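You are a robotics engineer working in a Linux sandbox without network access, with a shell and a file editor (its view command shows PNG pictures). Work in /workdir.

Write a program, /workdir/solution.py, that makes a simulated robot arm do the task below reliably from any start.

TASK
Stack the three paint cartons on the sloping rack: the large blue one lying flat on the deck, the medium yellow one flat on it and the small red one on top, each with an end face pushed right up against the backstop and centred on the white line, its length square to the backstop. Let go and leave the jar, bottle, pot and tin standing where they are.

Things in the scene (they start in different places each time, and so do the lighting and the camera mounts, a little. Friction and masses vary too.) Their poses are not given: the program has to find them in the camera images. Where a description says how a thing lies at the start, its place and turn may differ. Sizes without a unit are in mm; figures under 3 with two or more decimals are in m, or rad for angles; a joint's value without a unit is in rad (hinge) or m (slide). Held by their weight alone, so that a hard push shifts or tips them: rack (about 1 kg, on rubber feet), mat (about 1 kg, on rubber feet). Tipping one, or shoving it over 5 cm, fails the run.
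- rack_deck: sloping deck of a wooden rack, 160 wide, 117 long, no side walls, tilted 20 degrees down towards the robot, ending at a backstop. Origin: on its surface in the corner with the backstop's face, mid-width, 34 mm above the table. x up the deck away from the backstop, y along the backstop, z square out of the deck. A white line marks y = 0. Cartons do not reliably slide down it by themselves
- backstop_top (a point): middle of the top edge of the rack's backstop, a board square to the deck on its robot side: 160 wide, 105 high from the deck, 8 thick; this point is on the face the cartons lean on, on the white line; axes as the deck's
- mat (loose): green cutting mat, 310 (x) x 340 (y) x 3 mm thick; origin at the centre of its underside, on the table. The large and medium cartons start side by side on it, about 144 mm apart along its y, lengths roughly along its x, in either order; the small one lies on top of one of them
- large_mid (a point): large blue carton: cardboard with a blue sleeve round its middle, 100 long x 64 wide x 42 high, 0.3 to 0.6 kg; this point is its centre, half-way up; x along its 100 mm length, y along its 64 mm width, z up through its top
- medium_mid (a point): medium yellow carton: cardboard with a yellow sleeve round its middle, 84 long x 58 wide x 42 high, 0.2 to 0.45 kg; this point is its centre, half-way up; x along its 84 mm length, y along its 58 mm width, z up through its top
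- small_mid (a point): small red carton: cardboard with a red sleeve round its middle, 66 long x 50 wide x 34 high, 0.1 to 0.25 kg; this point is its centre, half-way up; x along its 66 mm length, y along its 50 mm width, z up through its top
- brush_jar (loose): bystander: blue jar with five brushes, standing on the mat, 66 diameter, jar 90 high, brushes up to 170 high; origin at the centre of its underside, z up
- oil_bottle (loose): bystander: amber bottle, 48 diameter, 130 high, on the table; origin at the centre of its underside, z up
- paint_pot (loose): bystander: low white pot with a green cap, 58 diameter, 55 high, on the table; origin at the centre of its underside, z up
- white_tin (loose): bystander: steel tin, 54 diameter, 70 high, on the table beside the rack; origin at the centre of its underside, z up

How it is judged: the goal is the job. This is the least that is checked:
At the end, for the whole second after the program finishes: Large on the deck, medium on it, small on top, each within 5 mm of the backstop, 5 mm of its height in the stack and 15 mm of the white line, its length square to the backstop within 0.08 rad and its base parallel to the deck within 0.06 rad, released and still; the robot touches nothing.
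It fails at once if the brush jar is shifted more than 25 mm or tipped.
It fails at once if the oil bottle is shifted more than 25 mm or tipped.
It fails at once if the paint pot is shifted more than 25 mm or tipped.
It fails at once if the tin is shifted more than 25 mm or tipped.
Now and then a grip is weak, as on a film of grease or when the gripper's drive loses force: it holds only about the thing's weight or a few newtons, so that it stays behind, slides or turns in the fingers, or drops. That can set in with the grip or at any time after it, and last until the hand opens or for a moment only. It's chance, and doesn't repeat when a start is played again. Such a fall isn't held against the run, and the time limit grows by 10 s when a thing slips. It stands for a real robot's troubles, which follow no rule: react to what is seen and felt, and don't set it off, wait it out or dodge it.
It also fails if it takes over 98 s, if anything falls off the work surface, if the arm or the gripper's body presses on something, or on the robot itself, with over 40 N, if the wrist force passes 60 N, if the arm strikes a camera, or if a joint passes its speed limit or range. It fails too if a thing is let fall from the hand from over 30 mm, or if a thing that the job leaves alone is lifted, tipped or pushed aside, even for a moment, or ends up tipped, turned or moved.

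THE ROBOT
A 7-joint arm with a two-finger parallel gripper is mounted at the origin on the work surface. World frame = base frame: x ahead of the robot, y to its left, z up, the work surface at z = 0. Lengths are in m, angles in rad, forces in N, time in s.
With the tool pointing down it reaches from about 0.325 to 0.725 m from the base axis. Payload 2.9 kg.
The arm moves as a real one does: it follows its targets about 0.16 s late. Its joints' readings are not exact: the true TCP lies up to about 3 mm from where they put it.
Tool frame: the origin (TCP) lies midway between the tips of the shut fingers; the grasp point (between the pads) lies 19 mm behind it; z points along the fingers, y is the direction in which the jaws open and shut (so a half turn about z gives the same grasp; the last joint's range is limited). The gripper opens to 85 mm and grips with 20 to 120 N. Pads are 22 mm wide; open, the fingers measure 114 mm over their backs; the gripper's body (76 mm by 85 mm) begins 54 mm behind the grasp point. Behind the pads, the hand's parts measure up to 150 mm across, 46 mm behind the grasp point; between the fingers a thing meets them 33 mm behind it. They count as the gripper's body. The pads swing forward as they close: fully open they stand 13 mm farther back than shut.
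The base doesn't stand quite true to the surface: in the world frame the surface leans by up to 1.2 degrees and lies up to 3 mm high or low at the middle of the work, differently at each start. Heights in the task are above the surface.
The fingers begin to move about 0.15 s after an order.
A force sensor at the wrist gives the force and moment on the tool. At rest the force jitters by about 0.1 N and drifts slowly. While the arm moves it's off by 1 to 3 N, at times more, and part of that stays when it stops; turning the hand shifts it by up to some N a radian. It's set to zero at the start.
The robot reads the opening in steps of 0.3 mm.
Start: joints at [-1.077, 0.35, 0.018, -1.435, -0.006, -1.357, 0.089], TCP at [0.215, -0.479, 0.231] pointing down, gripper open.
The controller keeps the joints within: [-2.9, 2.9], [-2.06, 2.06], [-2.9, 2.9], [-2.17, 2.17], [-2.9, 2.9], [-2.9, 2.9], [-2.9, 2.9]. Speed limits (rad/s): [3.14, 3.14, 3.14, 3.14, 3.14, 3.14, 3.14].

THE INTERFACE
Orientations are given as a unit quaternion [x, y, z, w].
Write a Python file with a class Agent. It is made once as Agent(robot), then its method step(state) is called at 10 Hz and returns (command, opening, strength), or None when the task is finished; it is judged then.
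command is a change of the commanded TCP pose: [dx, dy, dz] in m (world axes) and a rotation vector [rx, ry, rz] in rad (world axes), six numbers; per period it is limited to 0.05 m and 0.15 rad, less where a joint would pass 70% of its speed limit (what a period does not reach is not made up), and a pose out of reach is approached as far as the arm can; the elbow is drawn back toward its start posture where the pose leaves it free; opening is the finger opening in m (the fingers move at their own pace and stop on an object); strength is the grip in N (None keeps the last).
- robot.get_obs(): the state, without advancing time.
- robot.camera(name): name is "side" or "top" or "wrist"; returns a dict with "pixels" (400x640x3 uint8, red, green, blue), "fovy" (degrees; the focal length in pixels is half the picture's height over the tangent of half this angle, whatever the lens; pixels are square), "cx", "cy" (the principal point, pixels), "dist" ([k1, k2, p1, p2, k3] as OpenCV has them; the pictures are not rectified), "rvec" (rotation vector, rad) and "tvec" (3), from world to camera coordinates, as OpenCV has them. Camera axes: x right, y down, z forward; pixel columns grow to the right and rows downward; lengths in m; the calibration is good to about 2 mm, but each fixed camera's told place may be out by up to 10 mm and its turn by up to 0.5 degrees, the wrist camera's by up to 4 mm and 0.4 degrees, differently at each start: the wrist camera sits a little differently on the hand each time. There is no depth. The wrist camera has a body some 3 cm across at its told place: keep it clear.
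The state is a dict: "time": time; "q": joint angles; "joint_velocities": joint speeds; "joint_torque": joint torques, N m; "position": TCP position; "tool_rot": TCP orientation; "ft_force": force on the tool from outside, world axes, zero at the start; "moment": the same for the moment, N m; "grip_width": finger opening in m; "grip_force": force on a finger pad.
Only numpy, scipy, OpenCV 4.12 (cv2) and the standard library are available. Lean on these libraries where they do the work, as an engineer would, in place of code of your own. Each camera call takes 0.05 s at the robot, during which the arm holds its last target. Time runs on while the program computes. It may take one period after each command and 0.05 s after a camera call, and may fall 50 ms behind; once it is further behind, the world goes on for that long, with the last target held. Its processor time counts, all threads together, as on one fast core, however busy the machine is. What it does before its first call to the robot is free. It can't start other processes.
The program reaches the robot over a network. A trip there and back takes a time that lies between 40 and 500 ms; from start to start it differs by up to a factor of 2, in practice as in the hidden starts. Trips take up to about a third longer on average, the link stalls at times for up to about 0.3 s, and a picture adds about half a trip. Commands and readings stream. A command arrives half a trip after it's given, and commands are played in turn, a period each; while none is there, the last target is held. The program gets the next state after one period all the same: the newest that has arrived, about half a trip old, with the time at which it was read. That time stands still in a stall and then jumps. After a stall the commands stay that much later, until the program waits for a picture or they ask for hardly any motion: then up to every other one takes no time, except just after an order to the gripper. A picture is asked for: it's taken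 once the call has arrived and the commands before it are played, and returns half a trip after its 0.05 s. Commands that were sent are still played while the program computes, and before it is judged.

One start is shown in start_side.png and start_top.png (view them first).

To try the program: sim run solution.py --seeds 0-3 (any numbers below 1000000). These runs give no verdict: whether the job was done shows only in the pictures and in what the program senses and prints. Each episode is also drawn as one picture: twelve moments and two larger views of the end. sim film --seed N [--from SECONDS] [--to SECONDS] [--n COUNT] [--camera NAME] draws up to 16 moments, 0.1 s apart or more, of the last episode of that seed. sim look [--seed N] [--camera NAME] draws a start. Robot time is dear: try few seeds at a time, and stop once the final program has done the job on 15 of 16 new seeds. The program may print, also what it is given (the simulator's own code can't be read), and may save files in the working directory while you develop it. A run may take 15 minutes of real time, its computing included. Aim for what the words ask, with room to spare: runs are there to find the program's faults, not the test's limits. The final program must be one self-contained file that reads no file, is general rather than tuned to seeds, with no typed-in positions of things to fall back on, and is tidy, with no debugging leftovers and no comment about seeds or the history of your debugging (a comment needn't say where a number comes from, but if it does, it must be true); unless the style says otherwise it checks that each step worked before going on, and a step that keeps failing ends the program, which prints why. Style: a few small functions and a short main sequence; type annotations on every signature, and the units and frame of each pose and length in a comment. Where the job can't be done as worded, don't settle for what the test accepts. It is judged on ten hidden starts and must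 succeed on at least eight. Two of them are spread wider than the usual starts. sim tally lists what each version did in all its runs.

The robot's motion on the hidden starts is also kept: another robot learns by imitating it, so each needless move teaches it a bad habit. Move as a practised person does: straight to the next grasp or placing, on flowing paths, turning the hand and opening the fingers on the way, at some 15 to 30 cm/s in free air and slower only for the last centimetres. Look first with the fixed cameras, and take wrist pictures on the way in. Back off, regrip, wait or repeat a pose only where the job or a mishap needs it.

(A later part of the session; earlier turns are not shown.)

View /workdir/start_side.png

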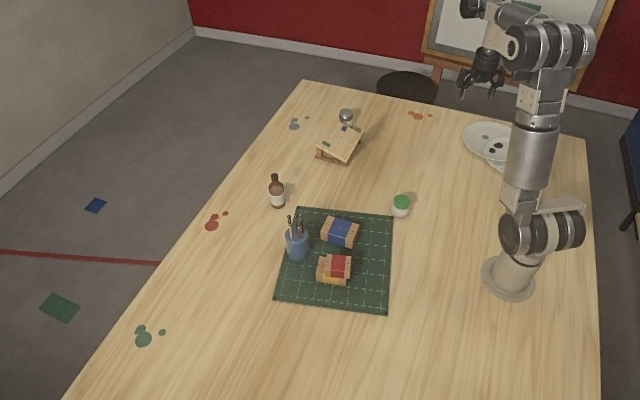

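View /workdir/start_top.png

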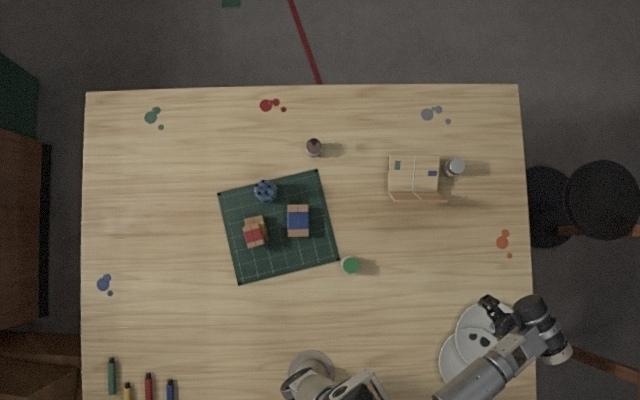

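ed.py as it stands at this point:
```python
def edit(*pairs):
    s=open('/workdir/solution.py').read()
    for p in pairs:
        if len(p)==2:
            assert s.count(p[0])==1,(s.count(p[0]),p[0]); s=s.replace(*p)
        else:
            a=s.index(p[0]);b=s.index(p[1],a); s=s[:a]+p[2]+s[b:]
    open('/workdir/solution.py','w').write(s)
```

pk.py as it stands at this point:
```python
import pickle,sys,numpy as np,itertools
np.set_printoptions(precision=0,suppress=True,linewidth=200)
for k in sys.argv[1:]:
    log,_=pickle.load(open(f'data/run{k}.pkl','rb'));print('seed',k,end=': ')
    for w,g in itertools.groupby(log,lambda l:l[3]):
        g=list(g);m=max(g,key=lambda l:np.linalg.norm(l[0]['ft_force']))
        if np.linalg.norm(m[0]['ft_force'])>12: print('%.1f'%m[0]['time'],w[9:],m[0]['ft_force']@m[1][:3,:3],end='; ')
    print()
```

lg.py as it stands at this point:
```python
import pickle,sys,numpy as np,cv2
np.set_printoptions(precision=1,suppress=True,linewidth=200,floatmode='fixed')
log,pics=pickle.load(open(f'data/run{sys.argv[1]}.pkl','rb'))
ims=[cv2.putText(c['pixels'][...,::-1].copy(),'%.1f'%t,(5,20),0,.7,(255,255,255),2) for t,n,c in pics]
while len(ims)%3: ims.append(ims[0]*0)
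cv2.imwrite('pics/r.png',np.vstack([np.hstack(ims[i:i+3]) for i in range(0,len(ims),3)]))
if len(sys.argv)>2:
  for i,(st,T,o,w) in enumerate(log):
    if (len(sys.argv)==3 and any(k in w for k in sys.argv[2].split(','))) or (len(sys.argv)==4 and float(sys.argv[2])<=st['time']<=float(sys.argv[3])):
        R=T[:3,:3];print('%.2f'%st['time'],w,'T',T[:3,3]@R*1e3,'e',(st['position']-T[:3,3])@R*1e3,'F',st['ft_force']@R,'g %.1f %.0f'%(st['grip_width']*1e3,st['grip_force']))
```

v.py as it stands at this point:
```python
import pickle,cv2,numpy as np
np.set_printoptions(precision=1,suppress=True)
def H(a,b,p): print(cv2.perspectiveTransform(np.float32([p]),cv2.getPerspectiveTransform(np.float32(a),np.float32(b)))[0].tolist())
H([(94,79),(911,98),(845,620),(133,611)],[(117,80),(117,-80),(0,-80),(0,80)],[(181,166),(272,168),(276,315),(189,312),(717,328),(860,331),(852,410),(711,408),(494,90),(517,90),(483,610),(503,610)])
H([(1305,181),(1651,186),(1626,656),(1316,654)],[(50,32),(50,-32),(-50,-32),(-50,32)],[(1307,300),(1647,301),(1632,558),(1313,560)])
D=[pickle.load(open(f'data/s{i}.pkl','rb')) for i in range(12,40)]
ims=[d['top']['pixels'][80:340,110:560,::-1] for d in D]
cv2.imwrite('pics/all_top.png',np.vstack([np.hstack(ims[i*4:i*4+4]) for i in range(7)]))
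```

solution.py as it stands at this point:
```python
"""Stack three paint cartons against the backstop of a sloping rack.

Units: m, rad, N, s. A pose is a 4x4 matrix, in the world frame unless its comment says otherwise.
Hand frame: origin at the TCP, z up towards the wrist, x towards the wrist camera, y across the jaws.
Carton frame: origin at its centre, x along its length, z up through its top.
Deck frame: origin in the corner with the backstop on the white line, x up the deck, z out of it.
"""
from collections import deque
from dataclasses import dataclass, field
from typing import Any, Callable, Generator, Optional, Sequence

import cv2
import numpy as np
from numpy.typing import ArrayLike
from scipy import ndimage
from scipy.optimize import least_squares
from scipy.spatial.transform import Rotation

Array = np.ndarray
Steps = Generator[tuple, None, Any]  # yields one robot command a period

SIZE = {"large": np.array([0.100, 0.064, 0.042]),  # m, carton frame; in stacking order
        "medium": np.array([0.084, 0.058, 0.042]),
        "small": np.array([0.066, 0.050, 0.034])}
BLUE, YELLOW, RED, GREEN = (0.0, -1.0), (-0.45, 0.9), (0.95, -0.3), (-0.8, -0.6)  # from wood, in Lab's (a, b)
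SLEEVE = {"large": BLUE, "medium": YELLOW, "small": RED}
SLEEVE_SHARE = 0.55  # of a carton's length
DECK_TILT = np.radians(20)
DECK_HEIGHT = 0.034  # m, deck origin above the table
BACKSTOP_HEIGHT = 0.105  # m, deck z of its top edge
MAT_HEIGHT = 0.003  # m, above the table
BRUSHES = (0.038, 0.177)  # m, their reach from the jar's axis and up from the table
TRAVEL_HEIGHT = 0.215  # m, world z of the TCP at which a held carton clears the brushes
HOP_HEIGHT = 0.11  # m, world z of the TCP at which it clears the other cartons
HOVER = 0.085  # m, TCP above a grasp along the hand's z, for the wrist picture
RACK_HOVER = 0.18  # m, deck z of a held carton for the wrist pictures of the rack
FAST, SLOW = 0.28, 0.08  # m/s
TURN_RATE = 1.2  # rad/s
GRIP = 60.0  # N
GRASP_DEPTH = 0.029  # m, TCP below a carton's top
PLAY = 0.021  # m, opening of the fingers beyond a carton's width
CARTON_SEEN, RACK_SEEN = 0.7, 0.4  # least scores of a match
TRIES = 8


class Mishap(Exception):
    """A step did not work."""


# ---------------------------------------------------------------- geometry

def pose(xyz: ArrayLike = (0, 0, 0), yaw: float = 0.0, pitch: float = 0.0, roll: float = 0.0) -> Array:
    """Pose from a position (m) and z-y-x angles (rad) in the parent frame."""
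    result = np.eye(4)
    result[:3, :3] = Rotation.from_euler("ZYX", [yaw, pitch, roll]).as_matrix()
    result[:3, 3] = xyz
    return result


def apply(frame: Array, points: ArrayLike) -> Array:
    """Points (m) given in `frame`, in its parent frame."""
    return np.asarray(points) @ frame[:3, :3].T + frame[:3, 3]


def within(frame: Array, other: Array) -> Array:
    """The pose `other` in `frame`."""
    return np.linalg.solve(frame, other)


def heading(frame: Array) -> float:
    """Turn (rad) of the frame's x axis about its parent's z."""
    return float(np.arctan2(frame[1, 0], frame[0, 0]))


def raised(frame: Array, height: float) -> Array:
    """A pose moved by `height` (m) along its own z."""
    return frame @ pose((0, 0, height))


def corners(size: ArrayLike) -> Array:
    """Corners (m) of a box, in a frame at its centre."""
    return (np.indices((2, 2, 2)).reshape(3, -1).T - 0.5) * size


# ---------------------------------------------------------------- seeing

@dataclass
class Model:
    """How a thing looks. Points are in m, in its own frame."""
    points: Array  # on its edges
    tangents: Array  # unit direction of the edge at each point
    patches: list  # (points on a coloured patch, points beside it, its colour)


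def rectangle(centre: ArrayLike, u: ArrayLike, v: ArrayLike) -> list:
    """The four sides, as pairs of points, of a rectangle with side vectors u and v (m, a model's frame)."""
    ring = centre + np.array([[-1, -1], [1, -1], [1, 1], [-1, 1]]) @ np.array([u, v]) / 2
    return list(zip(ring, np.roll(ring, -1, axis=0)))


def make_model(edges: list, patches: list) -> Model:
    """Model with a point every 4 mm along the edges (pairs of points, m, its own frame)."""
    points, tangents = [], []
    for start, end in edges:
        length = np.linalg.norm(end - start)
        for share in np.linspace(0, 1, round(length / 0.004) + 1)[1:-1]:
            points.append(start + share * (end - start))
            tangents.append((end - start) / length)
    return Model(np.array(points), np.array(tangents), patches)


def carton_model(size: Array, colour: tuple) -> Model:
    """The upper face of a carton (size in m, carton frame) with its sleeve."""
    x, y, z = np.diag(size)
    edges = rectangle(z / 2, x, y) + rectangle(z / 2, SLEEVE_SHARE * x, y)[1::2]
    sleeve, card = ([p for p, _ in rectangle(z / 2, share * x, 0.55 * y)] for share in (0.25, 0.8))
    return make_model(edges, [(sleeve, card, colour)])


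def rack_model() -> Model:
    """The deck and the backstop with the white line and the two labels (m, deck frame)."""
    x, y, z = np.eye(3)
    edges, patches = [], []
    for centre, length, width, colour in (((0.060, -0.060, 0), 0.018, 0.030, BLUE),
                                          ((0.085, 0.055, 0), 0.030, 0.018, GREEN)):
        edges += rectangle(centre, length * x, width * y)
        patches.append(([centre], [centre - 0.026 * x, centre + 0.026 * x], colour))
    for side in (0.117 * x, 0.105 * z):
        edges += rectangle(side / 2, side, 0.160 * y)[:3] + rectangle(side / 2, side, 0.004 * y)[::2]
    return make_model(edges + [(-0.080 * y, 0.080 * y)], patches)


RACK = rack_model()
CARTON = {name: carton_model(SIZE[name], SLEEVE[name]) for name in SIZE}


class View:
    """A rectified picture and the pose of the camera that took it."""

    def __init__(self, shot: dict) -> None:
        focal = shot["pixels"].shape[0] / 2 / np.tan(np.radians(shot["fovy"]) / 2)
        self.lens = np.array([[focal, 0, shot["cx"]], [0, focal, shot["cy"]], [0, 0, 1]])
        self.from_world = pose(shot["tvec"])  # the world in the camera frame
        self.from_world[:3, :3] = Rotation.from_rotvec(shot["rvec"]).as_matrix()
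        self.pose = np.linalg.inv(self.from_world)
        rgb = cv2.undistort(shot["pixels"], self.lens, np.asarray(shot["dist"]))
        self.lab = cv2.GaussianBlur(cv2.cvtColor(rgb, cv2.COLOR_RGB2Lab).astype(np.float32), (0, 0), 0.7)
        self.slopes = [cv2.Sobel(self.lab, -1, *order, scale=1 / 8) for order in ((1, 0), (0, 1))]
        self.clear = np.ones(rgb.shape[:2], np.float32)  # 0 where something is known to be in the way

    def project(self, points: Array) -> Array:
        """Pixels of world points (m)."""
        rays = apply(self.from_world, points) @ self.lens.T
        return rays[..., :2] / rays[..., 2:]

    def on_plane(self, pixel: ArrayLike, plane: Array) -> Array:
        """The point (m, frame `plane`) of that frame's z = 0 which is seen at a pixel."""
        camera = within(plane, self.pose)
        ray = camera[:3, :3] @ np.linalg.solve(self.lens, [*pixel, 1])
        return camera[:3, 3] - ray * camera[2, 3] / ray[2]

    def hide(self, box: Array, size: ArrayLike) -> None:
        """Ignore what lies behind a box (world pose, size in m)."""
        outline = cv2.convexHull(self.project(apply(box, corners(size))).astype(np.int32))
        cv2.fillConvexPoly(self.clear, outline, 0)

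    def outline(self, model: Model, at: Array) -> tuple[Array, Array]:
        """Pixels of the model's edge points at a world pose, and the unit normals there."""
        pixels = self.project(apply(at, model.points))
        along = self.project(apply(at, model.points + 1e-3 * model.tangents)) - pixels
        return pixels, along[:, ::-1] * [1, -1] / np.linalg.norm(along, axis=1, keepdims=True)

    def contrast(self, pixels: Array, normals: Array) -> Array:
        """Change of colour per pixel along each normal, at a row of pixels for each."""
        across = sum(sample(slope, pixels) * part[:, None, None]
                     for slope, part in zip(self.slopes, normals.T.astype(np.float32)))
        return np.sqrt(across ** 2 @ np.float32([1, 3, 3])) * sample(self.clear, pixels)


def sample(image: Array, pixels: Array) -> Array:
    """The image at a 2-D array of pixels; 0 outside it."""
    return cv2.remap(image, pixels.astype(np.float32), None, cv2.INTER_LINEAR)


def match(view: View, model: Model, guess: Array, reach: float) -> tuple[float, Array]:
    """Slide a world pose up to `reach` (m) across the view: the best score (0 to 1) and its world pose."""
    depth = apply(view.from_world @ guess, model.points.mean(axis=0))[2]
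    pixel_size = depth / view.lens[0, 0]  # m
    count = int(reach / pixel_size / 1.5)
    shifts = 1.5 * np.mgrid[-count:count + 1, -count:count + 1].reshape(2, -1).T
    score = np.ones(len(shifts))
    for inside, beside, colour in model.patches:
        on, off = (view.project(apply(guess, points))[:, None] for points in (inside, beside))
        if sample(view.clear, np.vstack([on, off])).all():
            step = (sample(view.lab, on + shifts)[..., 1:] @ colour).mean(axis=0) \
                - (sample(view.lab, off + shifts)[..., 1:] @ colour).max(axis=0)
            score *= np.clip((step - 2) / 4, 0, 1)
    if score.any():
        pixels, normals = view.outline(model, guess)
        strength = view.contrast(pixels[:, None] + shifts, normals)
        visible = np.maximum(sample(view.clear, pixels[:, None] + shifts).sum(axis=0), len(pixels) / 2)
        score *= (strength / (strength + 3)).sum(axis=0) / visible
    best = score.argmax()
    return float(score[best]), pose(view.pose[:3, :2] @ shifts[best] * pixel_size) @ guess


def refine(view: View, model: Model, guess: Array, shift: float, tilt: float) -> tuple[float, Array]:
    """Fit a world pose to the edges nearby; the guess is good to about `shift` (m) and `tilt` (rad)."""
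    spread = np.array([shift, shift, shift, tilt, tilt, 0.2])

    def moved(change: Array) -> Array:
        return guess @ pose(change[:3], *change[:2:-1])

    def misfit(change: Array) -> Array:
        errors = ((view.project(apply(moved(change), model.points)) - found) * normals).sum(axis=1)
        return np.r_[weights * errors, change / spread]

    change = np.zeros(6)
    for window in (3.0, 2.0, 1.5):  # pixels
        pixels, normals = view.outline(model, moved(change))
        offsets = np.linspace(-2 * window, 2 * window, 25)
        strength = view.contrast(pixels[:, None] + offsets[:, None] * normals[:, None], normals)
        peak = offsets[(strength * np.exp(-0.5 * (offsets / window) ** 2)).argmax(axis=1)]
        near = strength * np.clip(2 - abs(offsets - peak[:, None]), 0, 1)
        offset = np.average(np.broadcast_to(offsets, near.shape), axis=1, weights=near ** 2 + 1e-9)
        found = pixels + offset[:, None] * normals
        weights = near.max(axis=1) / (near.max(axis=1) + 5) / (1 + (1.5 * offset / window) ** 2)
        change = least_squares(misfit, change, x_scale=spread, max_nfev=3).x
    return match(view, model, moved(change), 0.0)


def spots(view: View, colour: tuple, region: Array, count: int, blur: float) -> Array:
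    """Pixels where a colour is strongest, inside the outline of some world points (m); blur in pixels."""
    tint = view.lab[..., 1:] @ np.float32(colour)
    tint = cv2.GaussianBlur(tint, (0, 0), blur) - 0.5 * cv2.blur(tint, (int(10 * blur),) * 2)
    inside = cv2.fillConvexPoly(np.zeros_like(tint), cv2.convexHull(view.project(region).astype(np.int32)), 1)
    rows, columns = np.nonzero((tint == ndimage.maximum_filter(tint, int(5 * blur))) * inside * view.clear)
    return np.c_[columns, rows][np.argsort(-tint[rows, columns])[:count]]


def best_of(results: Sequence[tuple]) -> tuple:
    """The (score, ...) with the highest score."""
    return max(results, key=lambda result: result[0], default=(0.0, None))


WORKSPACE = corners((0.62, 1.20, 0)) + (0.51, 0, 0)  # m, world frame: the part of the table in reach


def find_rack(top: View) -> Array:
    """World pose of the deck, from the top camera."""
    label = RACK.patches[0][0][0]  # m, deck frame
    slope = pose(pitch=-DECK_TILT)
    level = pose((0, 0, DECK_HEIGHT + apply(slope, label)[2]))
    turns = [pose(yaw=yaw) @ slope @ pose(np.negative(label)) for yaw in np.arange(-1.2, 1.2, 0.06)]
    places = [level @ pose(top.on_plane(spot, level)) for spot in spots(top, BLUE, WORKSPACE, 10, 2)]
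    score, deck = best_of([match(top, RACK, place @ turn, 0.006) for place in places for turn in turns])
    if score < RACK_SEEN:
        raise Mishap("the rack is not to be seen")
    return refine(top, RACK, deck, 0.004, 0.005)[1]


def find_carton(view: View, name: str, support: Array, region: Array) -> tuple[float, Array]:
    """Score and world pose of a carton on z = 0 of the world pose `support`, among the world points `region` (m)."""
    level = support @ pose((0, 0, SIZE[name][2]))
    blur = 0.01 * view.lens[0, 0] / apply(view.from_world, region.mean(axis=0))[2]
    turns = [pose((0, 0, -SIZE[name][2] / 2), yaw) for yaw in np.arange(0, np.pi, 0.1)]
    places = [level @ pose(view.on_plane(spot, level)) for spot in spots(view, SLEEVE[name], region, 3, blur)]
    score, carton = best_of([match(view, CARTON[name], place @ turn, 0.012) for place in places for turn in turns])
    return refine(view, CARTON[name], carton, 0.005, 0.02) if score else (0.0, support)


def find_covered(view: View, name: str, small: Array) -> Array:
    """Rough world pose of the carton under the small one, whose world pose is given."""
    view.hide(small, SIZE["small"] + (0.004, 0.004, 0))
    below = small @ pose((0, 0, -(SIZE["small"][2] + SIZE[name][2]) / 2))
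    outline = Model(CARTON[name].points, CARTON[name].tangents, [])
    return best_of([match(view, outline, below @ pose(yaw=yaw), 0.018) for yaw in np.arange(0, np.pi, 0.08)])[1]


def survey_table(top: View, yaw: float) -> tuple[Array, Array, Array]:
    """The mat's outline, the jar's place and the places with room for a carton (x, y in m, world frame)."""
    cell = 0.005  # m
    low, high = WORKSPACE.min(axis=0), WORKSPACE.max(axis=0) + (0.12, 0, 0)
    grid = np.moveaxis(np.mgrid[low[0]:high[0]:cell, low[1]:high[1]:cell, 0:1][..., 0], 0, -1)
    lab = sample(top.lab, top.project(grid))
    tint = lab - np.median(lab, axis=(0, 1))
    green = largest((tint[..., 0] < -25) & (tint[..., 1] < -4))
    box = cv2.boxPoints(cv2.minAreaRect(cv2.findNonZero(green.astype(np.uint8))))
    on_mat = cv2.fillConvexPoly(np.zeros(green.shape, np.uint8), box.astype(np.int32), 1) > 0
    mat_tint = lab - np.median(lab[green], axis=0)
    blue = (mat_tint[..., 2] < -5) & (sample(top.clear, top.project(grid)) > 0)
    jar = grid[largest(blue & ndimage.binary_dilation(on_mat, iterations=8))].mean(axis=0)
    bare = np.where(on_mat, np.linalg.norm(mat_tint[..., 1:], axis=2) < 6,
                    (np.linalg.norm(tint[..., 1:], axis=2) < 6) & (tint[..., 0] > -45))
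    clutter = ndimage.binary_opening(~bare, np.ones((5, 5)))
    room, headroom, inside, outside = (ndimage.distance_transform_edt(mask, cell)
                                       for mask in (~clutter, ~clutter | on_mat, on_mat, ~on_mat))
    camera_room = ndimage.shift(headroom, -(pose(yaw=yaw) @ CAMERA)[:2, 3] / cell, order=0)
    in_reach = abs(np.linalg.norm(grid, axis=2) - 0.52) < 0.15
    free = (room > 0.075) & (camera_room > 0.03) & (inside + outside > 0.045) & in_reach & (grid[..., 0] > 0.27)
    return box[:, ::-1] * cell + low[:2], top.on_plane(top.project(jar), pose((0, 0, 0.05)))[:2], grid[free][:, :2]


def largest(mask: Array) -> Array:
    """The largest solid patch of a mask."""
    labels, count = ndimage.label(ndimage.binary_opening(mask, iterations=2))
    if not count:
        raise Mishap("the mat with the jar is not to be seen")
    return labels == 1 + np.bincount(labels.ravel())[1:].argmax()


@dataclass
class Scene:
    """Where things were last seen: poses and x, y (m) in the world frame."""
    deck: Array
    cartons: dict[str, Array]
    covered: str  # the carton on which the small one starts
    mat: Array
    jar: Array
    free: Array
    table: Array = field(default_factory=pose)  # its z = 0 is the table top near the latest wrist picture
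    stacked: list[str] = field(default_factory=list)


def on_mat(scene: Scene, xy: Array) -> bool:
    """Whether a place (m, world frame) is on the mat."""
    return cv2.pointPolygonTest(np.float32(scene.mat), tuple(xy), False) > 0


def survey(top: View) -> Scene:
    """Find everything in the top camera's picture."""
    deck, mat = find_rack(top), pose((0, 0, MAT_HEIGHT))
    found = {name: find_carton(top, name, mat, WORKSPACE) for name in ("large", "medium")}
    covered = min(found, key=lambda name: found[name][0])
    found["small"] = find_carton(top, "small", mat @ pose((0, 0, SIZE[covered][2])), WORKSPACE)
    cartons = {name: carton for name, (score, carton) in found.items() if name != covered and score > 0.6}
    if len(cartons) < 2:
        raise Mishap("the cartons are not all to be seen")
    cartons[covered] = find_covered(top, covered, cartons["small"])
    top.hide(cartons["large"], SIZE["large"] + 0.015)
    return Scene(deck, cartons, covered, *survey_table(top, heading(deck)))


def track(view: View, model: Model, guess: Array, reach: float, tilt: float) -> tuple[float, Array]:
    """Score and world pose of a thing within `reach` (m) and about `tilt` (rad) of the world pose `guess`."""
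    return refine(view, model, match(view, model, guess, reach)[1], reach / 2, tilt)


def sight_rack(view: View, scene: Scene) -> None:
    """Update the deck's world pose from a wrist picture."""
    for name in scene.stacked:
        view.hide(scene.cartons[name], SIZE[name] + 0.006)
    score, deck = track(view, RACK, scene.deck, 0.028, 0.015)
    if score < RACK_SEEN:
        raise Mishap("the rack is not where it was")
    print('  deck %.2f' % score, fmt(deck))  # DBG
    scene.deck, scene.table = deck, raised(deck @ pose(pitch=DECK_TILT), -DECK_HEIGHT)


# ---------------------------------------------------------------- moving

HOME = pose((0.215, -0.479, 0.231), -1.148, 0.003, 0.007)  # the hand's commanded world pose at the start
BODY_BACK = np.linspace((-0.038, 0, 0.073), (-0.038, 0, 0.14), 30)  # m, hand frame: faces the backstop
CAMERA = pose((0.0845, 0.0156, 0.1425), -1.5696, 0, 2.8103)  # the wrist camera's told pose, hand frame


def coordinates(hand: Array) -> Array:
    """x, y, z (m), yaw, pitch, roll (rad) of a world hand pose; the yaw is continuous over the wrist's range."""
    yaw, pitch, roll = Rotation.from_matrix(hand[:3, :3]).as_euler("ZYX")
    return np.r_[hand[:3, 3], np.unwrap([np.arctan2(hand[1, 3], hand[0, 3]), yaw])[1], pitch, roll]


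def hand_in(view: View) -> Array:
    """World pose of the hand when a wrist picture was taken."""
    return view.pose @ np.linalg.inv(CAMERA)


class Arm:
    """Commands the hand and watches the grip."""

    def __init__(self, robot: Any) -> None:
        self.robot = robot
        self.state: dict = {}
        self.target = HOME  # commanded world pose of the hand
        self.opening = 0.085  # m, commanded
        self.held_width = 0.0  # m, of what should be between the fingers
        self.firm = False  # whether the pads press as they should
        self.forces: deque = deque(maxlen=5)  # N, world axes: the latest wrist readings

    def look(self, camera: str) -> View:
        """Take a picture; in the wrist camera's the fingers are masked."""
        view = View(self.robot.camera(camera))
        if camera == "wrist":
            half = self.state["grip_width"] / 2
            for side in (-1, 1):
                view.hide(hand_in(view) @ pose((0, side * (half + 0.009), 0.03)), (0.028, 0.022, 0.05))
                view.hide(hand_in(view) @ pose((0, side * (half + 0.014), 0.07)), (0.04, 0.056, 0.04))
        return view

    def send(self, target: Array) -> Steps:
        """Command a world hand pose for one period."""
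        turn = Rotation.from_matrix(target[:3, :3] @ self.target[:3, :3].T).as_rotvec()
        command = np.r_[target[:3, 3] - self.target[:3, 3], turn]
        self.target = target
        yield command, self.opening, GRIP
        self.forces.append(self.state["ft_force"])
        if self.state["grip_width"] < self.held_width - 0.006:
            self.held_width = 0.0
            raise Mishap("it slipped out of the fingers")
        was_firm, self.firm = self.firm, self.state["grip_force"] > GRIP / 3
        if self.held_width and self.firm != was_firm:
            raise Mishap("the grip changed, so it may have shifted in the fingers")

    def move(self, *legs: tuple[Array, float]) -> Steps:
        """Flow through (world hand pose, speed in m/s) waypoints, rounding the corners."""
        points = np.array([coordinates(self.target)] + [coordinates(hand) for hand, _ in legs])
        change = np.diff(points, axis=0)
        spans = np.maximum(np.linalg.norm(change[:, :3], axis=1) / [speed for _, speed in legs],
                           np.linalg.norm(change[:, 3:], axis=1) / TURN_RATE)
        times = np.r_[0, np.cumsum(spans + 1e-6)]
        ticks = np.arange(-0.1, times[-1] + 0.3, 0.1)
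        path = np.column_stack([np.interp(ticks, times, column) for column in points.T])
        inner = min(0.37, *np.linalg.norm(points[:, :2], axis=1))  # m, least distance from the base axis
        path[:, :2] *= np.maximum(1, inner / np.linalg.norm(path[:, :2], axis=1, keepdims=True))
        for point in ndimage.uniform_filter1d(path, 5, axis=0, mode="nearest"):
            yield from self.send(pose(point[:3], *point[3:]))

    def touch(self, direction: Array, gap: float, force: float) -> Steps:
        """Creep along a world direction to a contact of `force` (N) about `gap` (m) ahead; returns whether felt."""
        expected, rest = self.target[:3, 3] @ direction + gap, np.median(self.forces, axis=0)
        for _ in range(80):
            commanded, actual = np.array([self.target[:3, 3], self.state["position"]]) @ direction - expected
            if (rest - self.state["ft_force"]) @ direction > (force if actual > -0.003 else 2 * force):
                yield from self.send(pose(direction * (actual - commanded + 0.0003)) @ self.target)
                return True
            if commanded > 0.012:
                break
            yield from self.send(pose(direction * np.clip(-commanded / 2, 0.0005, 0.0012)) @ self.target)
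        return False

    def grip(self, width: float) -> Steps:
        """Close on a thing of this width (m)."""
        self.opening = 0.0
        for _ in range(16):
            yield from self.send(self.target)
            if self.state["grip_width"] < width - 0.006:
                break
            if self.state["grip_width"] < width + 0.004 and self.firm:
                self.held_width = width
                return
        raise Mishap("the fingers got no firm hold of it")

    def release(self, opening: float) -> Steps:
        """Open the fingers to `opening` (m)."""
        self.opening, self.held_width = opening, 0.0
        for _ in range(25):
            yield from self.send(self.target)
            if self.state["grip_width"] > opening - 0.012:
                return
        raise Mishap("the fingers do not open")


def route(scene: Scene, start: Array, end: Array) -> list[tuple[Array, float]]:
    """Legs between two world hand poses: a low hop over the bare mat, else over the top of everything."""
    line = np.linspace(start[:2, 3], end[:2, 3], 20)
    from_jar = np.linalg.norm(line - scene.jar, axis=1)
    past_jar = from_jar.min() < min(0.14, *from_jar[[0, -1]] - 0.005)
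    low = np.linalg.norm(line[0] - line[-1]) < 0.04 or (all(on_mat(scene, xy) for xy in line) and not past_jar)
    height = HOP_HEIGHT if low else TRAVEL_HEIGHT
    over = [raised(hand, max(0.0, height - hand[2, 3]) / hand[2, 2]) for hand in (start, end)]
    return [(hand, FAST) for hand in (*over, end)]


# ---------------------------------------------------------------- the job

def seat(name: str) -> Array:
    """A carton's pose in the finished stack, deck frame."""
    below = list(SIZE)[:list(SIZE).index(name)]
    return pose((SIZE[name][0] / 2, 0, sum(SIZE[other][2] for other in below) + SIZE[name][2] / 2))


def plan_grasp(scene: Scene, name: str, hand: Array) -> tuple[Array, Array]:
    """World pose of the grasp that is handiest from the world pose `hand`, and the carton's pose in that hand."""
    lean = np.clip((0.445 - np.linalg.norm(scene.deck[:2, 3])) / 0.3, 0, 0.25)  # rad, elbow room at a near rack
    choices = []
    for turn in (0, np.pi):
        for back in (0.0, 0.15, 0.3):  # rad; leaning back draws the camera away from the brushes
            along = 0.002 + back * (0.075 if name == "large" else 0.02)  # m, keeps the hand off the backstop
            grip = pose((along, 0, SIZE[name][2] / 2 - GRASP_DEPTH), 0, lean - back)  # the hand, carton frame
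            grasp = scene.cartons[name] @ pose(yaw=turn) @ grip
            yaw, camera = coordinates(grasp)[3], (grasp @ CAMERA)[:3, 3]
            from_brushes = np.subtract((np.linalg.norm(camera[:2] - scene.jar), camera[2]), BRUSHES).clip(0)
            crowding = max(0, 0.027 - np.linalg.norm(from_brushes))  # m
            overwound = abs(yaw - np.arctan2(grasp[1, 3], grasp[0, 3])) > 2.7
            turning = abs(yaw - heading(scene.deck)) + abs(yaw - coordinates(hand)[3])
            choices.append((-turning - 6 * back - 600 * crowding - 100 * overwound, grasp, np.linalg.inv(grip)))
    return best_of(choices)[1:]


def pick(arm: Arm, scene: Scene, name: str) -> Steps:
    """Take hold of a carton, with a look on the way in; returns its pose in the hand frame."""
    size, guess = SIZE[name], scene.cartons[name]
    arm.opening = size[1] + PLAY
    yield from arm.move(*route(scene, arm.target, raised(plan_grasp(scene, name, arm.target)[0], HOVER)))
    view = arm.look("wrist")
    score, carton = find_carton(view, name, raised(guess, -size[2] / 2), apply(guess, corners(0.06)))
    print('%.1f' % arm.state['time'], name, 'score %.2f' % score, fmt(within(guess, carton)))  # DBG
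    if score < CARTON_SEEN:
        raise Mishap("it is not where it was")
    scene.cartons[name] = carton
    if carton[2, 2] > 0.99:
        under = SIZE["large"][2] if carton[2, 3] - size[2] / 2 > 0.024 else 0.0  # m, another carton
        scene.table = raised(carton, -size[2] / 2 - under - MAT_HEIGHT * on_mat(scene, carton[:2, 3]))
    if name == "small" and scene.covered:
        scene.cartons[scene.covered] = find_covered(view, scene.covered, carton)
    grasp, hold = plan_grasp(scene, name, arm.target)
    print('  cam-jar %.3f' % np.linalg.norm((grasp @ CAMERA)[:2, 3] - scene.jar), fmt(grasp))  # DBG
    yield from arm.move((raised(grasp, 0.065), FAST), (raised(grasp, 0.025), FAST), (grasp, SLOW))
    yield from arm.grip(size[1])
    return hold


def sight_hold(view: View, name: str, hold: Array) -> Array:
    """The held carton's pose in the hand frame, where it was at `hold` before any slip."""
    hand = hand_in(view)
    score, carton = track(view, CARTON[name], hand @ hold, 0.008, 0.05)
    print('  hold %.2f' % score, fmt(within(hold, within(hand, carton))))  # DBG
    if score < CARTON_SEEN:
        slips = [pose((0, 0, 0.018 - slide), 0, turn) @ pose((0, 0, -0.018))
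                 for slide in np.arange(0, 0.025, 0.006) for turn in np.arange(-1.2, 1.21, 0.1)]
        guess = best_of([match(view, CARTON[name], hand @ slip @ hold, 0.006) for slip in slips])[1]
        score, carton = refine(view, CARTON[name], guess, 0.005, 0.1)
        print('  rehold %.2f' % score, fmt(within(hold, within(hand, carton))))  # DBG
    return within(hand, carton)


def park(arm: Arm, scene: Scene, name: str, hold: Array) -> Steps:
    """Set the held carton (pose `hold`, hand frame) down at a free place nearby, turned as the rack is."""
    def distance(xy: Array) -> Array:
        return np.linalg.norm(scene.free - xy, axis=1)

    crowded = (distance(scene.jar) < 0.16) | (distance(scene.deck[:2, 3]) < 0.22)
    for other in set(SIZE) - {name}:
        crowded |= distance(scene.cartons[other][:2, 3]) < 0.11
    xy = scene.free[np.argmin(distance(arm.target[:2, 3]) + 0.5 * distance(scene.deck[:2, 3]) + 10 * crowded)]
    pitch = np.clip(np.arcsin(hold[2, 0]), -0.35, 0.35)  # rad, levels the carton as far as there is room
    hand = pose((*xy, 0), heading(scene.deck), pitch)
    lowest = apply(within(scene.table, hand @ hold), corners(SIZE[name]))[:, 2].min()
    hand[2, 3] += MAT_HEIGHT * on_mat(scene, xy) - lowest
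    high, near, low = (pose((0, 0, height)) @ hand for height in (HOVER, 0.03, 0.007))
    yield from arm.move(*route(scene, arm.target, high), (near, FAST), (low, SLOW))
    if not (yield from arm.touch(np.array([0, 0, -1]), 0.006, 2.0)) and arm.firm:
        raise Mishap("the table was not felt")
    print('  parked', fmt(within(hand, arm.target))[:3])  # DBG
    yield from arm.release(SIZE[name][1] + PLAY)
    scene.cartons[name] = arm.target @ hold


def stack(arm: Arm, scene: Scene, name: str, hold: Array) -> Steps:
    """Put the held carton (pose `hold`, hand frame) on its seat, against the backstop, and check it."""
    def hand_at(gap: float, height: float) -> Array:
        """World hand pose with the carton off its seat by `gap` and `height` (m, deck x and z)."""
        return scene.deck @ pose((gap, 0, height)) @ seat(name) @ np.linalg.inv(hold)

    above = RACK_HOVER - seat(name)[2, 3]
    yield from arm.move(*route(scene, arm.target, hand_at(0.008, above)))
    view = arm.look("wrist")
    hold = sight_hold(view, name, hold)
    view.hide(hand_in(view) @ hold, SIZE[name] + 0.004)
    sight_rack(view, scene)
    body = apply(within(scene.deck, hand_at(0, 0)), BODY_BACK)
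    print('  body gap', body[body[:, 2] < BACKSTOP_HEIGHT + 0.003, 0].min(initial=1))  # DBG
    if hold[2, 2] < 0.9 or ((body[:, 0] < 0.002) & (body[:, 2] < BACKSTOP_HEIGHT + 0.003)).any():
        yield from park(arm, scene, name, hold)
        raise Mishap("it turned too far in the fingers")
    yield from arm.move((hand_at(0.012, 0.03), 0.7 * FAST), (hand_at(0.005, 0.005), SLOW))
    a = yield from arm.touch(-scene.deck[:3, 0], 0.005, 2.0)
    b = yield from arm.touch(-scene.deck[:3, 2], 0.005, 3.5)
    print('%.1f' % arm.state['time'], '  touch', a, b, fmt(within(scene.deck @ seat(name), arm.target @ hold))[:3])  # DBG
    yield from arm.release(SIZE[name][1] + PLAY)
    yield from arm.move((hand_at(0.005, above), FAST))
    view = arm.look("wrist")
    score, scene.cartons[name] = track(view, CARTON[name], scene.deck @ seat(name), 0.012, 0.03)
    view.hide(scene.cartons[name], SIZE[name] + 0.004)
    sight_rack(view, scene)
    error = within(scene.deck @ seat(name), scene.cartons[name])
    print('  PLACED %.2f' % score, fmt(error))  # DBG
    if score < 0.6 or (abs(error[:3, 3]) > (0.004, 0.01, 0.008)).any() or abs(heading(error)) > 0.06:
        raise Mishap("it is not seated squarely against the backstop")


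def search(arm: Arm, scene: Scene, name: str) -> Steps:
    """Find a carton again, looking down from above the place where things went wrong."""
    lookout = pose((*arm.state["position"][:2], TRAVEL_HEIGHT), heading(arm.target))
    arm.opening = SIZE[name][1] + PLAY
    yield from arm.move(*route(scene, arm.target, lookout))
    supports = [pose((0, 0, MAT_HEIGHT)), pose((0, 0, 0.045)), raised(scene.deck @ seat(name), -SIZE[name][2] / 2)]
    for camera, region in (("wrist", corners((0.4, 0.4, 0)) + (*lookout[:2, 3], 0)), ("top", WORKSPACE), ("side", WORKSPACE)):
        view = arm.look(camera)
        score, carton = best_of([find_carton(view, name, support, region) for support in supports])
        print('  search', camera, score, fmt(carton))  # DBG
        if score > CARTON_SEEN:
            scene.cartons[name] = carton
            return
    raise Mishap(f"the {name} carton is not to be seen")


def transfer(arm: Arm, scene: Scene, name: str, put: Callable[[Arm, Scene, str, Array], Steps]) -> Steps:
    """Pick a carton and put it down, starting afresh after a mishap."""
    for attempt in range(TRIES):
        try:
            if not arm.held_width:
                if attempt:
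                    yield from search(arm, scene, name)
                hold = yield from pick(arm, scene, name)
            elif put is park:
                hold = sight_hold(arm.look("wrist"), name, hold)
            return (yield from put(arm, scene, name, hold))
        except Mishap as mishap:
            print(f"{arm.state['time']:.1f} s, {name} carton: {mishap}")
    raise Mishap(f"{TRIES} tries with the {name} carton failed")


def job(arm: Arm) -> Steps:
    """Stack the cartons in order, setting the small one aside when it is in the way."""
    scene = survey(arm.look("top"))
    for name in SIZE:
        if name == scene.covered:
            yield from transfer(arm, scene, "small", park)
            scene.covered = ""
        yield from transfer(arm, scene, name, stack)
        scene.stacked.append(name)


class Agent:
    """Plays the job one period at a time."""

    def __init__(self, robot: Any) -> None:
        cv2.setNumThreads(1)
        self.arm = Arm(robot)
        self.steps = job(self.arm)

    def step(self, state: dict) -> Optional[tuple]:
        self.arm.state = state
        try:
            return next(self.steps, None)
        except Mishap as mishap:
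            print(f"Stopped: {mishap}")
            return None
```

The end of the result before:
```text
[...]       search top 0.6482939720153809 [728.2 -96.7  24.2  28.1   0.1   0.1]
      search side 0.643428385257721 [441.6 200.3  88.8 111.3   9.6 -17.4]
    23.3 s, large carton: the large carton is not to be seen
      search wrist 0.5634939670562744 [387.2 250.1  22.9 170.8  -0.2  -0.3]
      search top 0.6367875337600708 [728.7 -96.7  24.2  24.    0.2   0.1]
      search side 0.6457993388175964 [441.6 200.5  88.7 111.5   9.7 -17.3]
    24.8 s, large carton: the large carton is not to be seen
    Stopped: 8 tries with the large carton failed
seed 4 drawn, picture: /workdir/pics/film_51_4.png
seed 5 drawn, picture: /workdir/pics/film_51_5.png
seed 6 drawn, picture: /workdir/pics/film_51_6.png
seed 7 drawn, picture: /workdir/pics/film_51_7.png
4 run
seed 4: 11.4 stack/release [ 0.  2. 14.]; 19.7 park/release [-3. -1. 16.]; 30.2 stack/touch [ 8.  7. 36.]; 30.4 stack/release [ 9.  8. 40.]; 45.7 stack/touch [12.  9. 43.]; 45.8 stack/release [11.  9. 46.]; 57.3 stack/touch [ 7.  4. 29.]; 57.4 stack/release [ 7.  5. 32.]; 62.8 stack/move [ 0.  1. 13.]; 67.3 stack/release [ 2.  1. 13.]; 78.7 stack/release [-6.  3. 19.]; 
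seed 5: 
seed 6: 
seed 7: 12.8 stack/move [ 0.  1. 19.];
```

```bash
cd /workdir; cat > t4.py <<'E'
import pickle,time,sys
exec(open('solution.py').read()+open('tail.py').read())
ims=[]
for a in sys.argv[1:]:
    k,t=a.split(':');log,pics=pickle.load(open(f'data/run{k}.pkl','rb'))
    tt,n,c=min(pics,key=lambda p:abs(p[0]-float(t))+(p[1]!='wrist')*.01)
    class R: camera=lambda s,n:c
    arm=Arm(R());arm.state=min(log,key=lambda l:abs(l[0]['time']-tt))[0];v=arm.look(n)
    im=c['pixels'][...,::-1].copy();cv2.drawContours(im,cv2.findContours((v.clear==0).astype(np.uint8),0,1)[0],-1,(0,255,0))
    ims.append(cv2.putText(im,a,(5,20),0,.7,(255,255,255),2))
while len(ims)%3: ims.append(ims[0]*0)
cv2.imwrite('pics/r.png',np.vstack([np.hstack(ims[i:i+3]) for i in range(0,len(ims),3)]))
E
python3 t4.py 4:26.5 4:47 4:47.6 5:17.5 6:7.5 7:15.5 7:17.2 7:19 7:5.1
```

View /workdir/pics/r.png

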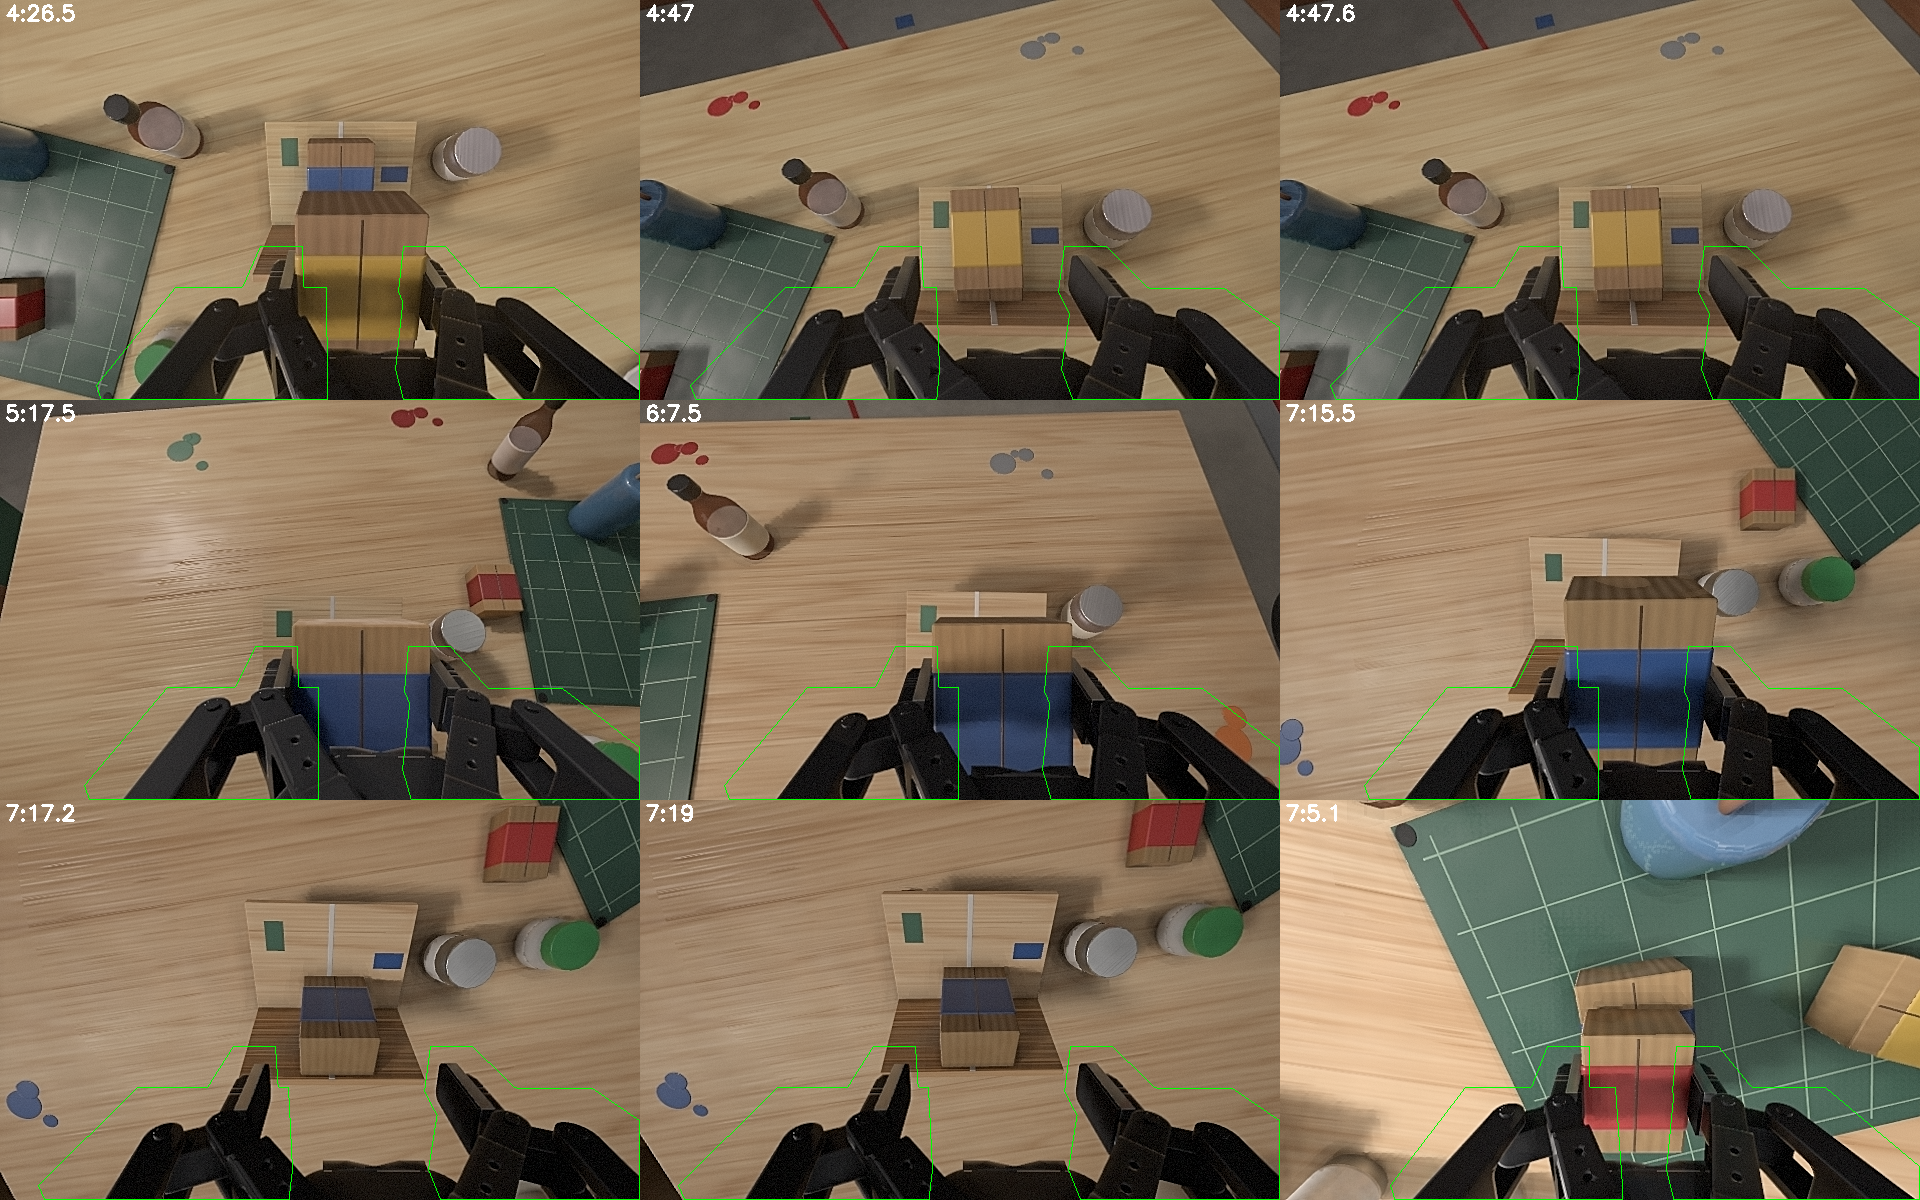

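```bash
cd /workdir; python3 - <<'E'
from ed import edit
edit(
("    patches: list  # (points on",'''    normals: Array  # of the face to which each point belongs
    patches: list  # (normal of its face, points on'''),
("def make_model(","RACK = rack_model()",'''def make_model(faces: list, patches: list) -> Model:
    """Model with a point every 4 mm along the edges of (normal, edges) faces (m, its own frame)."""
    rows = []
    for normal, edges in faces:
        for start, end in edges:
            length = np.linalg.norm(end - start)
            rows += [(point, (end - start) / length, normal)
                     for point in np.linspace(start, end, round(length / 0.004) + 1)[1:-1]]
    return Model(*np.swapaxes(rows, 0, 1), patches)


def carton_model(size: Array, colour: tuple) -> Model:
    """A carton (size in m, carton frame) with its sleeve."""
    x, y, z = np.diag(size)
    faces, patches = [(end / size[0], rectangle(end / 2, y, z)) for end in (x, -x)], []
    for out, across in ((z, y), (-z, y), (y, z), (-y, z)):
        normal = out / np.linalg.norm(out)
        faces.append((normal, rectangle(out / 2, x, across) + rectangle(out / 2, SLEEVE_SHARE * x, across)[1::2]))
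        sleeve, card = ([p for p, _ in rectangle(out / 2, share * x, 0.55 * across)] for share in (0.25, 0.8))
        patches.append((normal, sleeve, card, colour))
    return make_model(faces, patches)


def rack_model() -> Model:
    """The deck and the backstop with the white line and the two labels (m, deck frame)."""
    x, y, z = np.eye(3)
    faces, patches = [], []
    for centre, length, width, colour in ((BLUE_LABEL, 0.018, 0.030, BLUE), (GREEN_LABEL, 0.030, 0.018, GREEN)):
        faces.append((z, rectangle(centre, length * x, width * y)))
        patches.append((z, [centre], [centre - 0.026 * x, centre + 0.026 * x], colour))
    for normal, side in ((z, 0.117 * x), (x, BACKSTOP_HEIGHT * z)):
        faces.append((normal, rectangle(side / 2, side, 0.160 * y) + rectangle(side / 2, side, 0.004 * y)))
    return make_model(faces, patches)


'''),
("MAT_HEIGHT = 0.003","BLUE_LABEL, GREEN_LABEL = np.array([[0.060, -0.060, 0], [0.085, 0.055, 0]])  # m, deck frame: their centres\nMAT_HEIGHT = 0.003"),
("    label = RACK.patches[0][0][0]  # m, deck frame\n",""),("apply(slope, label)","apply(slope, BLUE_LABEL)"),("np.negative(label)","-BLUE_LABEL"),
("    def outline(",'''    def facing(self, model: Model, at: Array) -> Model:
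        """The part of a model that is turned to the camera at a world pose."""
        towards = within(at, self.pose)[:3, 3] - model.points
        towards /= np.linalg.norm(towards, axis=1, keepdims=True)
        seen = (towards * model.normals).sum(axis=1) > 0.15
        return Model(model.points[seen], model.tangents[seen], model.normals[seen],
                     [patch for patch in model.patches if patch[0] @ towards.mean(axis=0) > 0.35])

    def outline('''),
("    depth = apply(view.from_world @ guess","    model = view.facing(model, guess)\n    depth = apply(view.from_world @ guess"),
("    score = np.ones(len(shifts))","    if score.any():",'''    score = np.ones(len(shifts))
    for _, inside, beside, colour in model.patches:
        on, off = (pixels[sample(view.clear, pixels[None])[0] > 0, None]
                   for pixels in (view.project(apply(guess, points)) for points in (inside, beside)))
        if len(on) and len(off):
            step = (sample(view.lab, on + shifts)[..., 1:] @ colour).mean(axis=0) \\
                - (sample(view.lab, off + shifts)[..., 1:] @ colour).max(axis=0)
            score *= np.clip((step - 1) / 4, 0, 1)
'''),
("    spread = np.array([shift, shift, shift, tilt, tilt, 0.2])","    model, spread = view.facing(model, guess), np.r_[[shift] * 3, tilt + 0.2 * guess[2, :3] ** 8]"),
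('''in the wrist camera's the fingers are masked."""''','''in the wrist camera's the gripper's body is masked."""'''),
("            half = self.state","        return view","            view.hide(raised(hand_in(view), 0.08), (0.04, 0.15, 0.045))\n"),
("def find_carton(","def find_covered",'''def find_carton(view: View, name: str, support: Array, region: Array, rest: Array = FLAT) -> tuple[float, Array]:
    """Score and world pose of a carton resting on z = 0 of the world pose `support`, amid world points (m)."""
    height = abs(rest[2, :3]) @ SIZE[name]
    sleeve, reach = (height / 2, 0.03) if rest is ON_END else (height, 0.012)  # m: its height, and how far off it is
    level = raised(support, sleeve)
    blur = 0.01 * view.lens[0, 0] / np.linalg.norm(region.mean(axis=0) - view.pose[:3, 3])
    turns = [pose((0, 0, height / 2 - sleeve), yaw) @ rest for yaw in np.arange(0, np.pi, 0.1)]
    places = [level @ pose(view.on_plane(spot, level)) for spot in spots(view, SLEEVE[name], region, 3, blur)]
    score, carton = best_of([match(view, CARTON[name], place @ turn, reach) for place in places for turn in turns])
    return refine(view, CARTON[name], carton, 0.005, 0.02) if score else (0.0, support)


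'''),
("WORKSPACE = corners","FLAT, ON_SIDE, ON_END = RESTS = pose(), pose(roll=np.pi / 2), pose(pitch=np.pi / 2)  # a carton on its support\nWORKSPACE = corners"),
("    outline = Model(CARTON[name].points, CARTON[name].tangents, [])\n","    outline = replace(CARTON[name], patches=[])\n"),
("dataclass, field","dataclass, field, replace"),
("[raised(hand, max(0.0, height - hand[2, 3]) / hand[2, 2]) for","[pose((0, 0, max(0.0, height - hand[2, 3]))) @ hand for"),
)
E
cat > t5.py <<'E'
import pickle,time,sys
exec(open('solution.py').read()+open('tail.py').read())
cv2.setNumThreads(1)
o=[]
for i in range(40):
    v=View(pickle.load(open(f'data/s{i}.pkl','rb'))['top']);t=time.time()
    s=[find_carton(v,n,pose((0,0,.045 if n=='small' else .003)),WORKSPACE)[0] for n in SIZE];survey(v);o.append([min(s[:2]),max(s[:2]),s[2],time.time()-t])
print(np.min(o,0)*100,np.max(o,0)*100)
for k in range(8):
    log,pics=pickle.load(open(f'data/run{k}.pkl','rb'));prev=None;done=0
    for tt,n,c in pics[1:]:
        class R: camera=lambda s,n:c
        i=min(range(len(log)),key=lambda i:abs(log[i][0]['time']-tt));arm=Arm(R());arm.state=log[i][0];v=arm.look(n);w=log[i-1][3]
        if 'pick' in w:
            name=min(SIZE,key=lambda n:abs(SIZE[n][1]+PLAY-log[i][2]))
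            j=next(j for j in range(i,len(log)) if 'grip' in log[j][3]);g=log[j][1]
            j=next(j for j in range(j,len(log)) if 'grip' not in log[j][3]);m=pose(log[j][0]['position']);m[:3,:3]=Rotation.from_quat(log[j][0]['tool_rot']).as_matrix()@np.diag([1,-1,-1])
            t=time.time();s,C=find_carton(v,name,pose((0,0,g[2,3]+.029-SIZE[name][2])) if g[2,3]<.08 else raised(g,-.013),apply(g,corners(.07)));t=time.time()-t
            if C[:3,0]@g[:3,0]<0:C=C@pose(yaw=np.pi)
            hold=within(m,C);print(k,name,'pick %.2f %.2fs'%(s,t),end=' ');done=0
        elif arm.state['grip_force']>20 and not done:
            done=1;h=hand_in(v);s,T=track(v,CARTON[name],h@hold,.006,.03);print('hold %.2f'%s,fmt(within(h@hold,T)),end=' ')
            slips = [pose((0, 0, 0.018 - slide), 0, turn) @ pose((0, 0, -0.018)) for slide in np.arange(0, 0.025, 0.006) for turn in np.arange(-1.2, 1.21, 0.1)]
            t=time.time();s,T=refine(v,CARTON[name],best_of([match(v, CARTON[name], h @ slip @ hold, 0.006) for slip in slips])[1],.005,.05);print('re %.2f'%s,fmt(within(h@hold,T)),'%.1f'%(time.time()-t))
log,pics=pickle.load(open(f'data/run7.pkl','rb'));deck=find_rack(View(pics[0][2]))
for tt,n,c in pics[-3:]:
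    v=View(c);t=time.time()
    print(n,[['%.2f'%find_carton(v,'large',s,WORKSPACE if n!='wrist' else apply(deck,corners(.2)),r)[0] for r in RESTS] for s in (pose(),deck)],time.time()-t)
E
OMP_NUM_THREADS=1 python3 t5.py
```

```text
[49.3 75.9 73.8 82.3] [ 67.8  87.   85.5 101.8]
0 small pick 0.91 0.18s 0 large pick 0.85 0.27s hold 0.81 [-0.1 -2.9  0.1  0.1  0.7 -0.6] re 0.81 [-0.1 -2.9  0.1  0.2  0.7 -0.8] 0.5
0 medium pick 0.86 0.22s hold 0.81 [ 4.3 -2.  -1.5  0.6 -0.3 -0.5] re 0.78 [  9.9  -2.6 -17.9   0.5 -69.2   0.3] 0.4
0 small pick 0.89 0.21s 0 small pick 0.89 0.24s hold 0.85 [ 0.2 -1.8 -0.3  0.3  0.6 -0.2] re 0.85 [ 0.1 -1.8 -0.3  0.3  0.7 -0.3] 0.3
1 small pick 0.86 0.15s 1 large pick 0.84 0.27s hold 0.77 [ 0.1 -0.  -1.  -0.2 -0.2 -0.3] re 0.77 [ 0.1 -0.1 -1.  -0.2 -0.2 -0.4] 0.5
1 medium pick 0.88 0.17s hold 0.86 [-0.7 -0.3 -1.7 -0.1 -0.1 -0.2] re 0.86 [-2.3  0.  -0.8 -0.2  4.2  0.2] 0.5
1 small pick 0.82 0.18s hold 0.76 [-0.   0.9  1.  -0.2  1.1 -0.1] re 0.76 [ 0.   0.9  1.1 -0.2  1.2 -0.1] 0.3
2 large pick 0.90 0.24s hold 0.81 [ 1.1 -0.9  1.  -0.  -0.   0.3] re 0.80 [ 1.1 -0.9  1.1 -0.  -0.   0.4] 0.5
2 small pick 0.88 0.17s 2 medium pick 0.85 0.25s hold 0.81 [-0.3 -0.8 -0.4  0.   0.5 -0.2] re 0.82 [-0.3 -0.8 -0.4  0.1  0.5 -0.3] 0.4
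2 small pick 0.86 0.19s hold 0.79 [ 0.7 -1.1  0.6  0.5  0.5 -0.3] re 0.79 [ 0.6 -1.3  0.4  0.7  0.5 -0.9] 0.3
3 large pick 0.88 0.22s hold 0.79 [ 1.  -0.5  0.2 -0.6  0.8 -0. ] re 0.79 [-1.4  0.5  2.3 -0.7  6.2  1.4] 0.5
3 small pick 0.83 0.23s 3 medium pick 0.83 0.26s hold 0.77 [-0.  -2.4 -1.   0.6  0.2 -0.9] re 0.76 [  5.   -1.5 -18.4   0.3 -69.    0.4] 0.4
3 small pick 0.83 0.18s hold 0.79 [ 1.4  0.6 -0.  -0.1 -0.2  1. ] re 0.79 [ 1.5  0.7  0.2 -0.3 -0.1  1.5] 0.3
4 large pick 0.70 0.27s hold 0.72 [ 0.8  0.4  1.  -3.6  1.1  0. ] re 0.60 [  8.6  -2.6 -16.1   4.3 -62.5  -8.7] 0.5
4 small pick 0.82 0.17s 4 medium pick 0.84 0.23s hold 0.82 [ 0.1 -1.  -0.2  0.2  1.1 -0.5] re 0.82 [ 0.1 -1.1 -0.2  0.3  1.2 -0.7] 0.4
4 medium pick 0.80 0.26s hold 0.81 [ 0.1 -1.5  0.8  0.7  0.6 -0.7] re 0.81 [ 0.1 -1.5  0.8  0.8  0.6 -0.9] 0.4
4 medium pick 0.80 0.27s hold 0.81 [-0.1 -1.3  0.4  0.9  0.7 -0.7] re 0.81 [-0.2 -1.4  0.4  1.   0.8 -0.9] 0.4
4 medium pick 0.79 0.28s hold 0.80 [ 0.2 -2.   0.4  0.4  0.2 -0.7] re 0.80 [ 0.2 -2.   0.5  0.5  0.2 -0.9] 0.4
4 small pick 0.85 0.19s hold 0.83 [ 0.3 -1.2 -0.4  0.7  1.  -0.7] re 0.83 [ 0.2 -1.3 -0.4  0.8  1.1 -1. ] 0.3
5 small pick 0.87 0.36s hold 0.70 [ 1.4 -1.  -1.2 -0.7 -0.3  0.5] re 0.76 [-4.8 -1.3  1.5  0.1 16.8 -0.1] 0.3
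5 large pick 0.91 0.22s hold 0.66 [ 0.4 -0.8 -1.   0.1  0.2  0. ] re 0.66 [ 1.1 -1.1 -5.  -0.3 -3.1 -0.4] 0.6
6 large pick 0.91 0.36s hold 0.70 [ 0.6 -1.8 -0.3 -0.1 -0.1  0.4] re 0.69 [ 0.8 -2.9 -1.9  0.2 -0.9 -1.5] 0.6
7 small pick 0.85 0.15s hold 0.86 [ 0.6 -0.3 -0.6  0.8 -0.2 -0.3] re 0.86 [ 0.6 -0.4 -0.7  0.8 -0.2 -0.6] 0.3
7 large pick 0.86 0.25s hold 0.83 [-0.1 -1.6  0.3 -0.   0.3  0.2] re 0.83 [-0.1 -1.6  0.3 -0.   0.3  0.3] 0.5
wrist [['0.56', '0.46', '0.65'], ['0.51', '0.50', '0.75']] 10.892802238464355
top [['0.62', '0.62', '0.72'], ['0.58', '0.58', '0.70']] 0.9177188873291016
side [['0.57', '0.59', '0.68'], ['0.55', '0.19', '0.75']] 1.538893461227417
```

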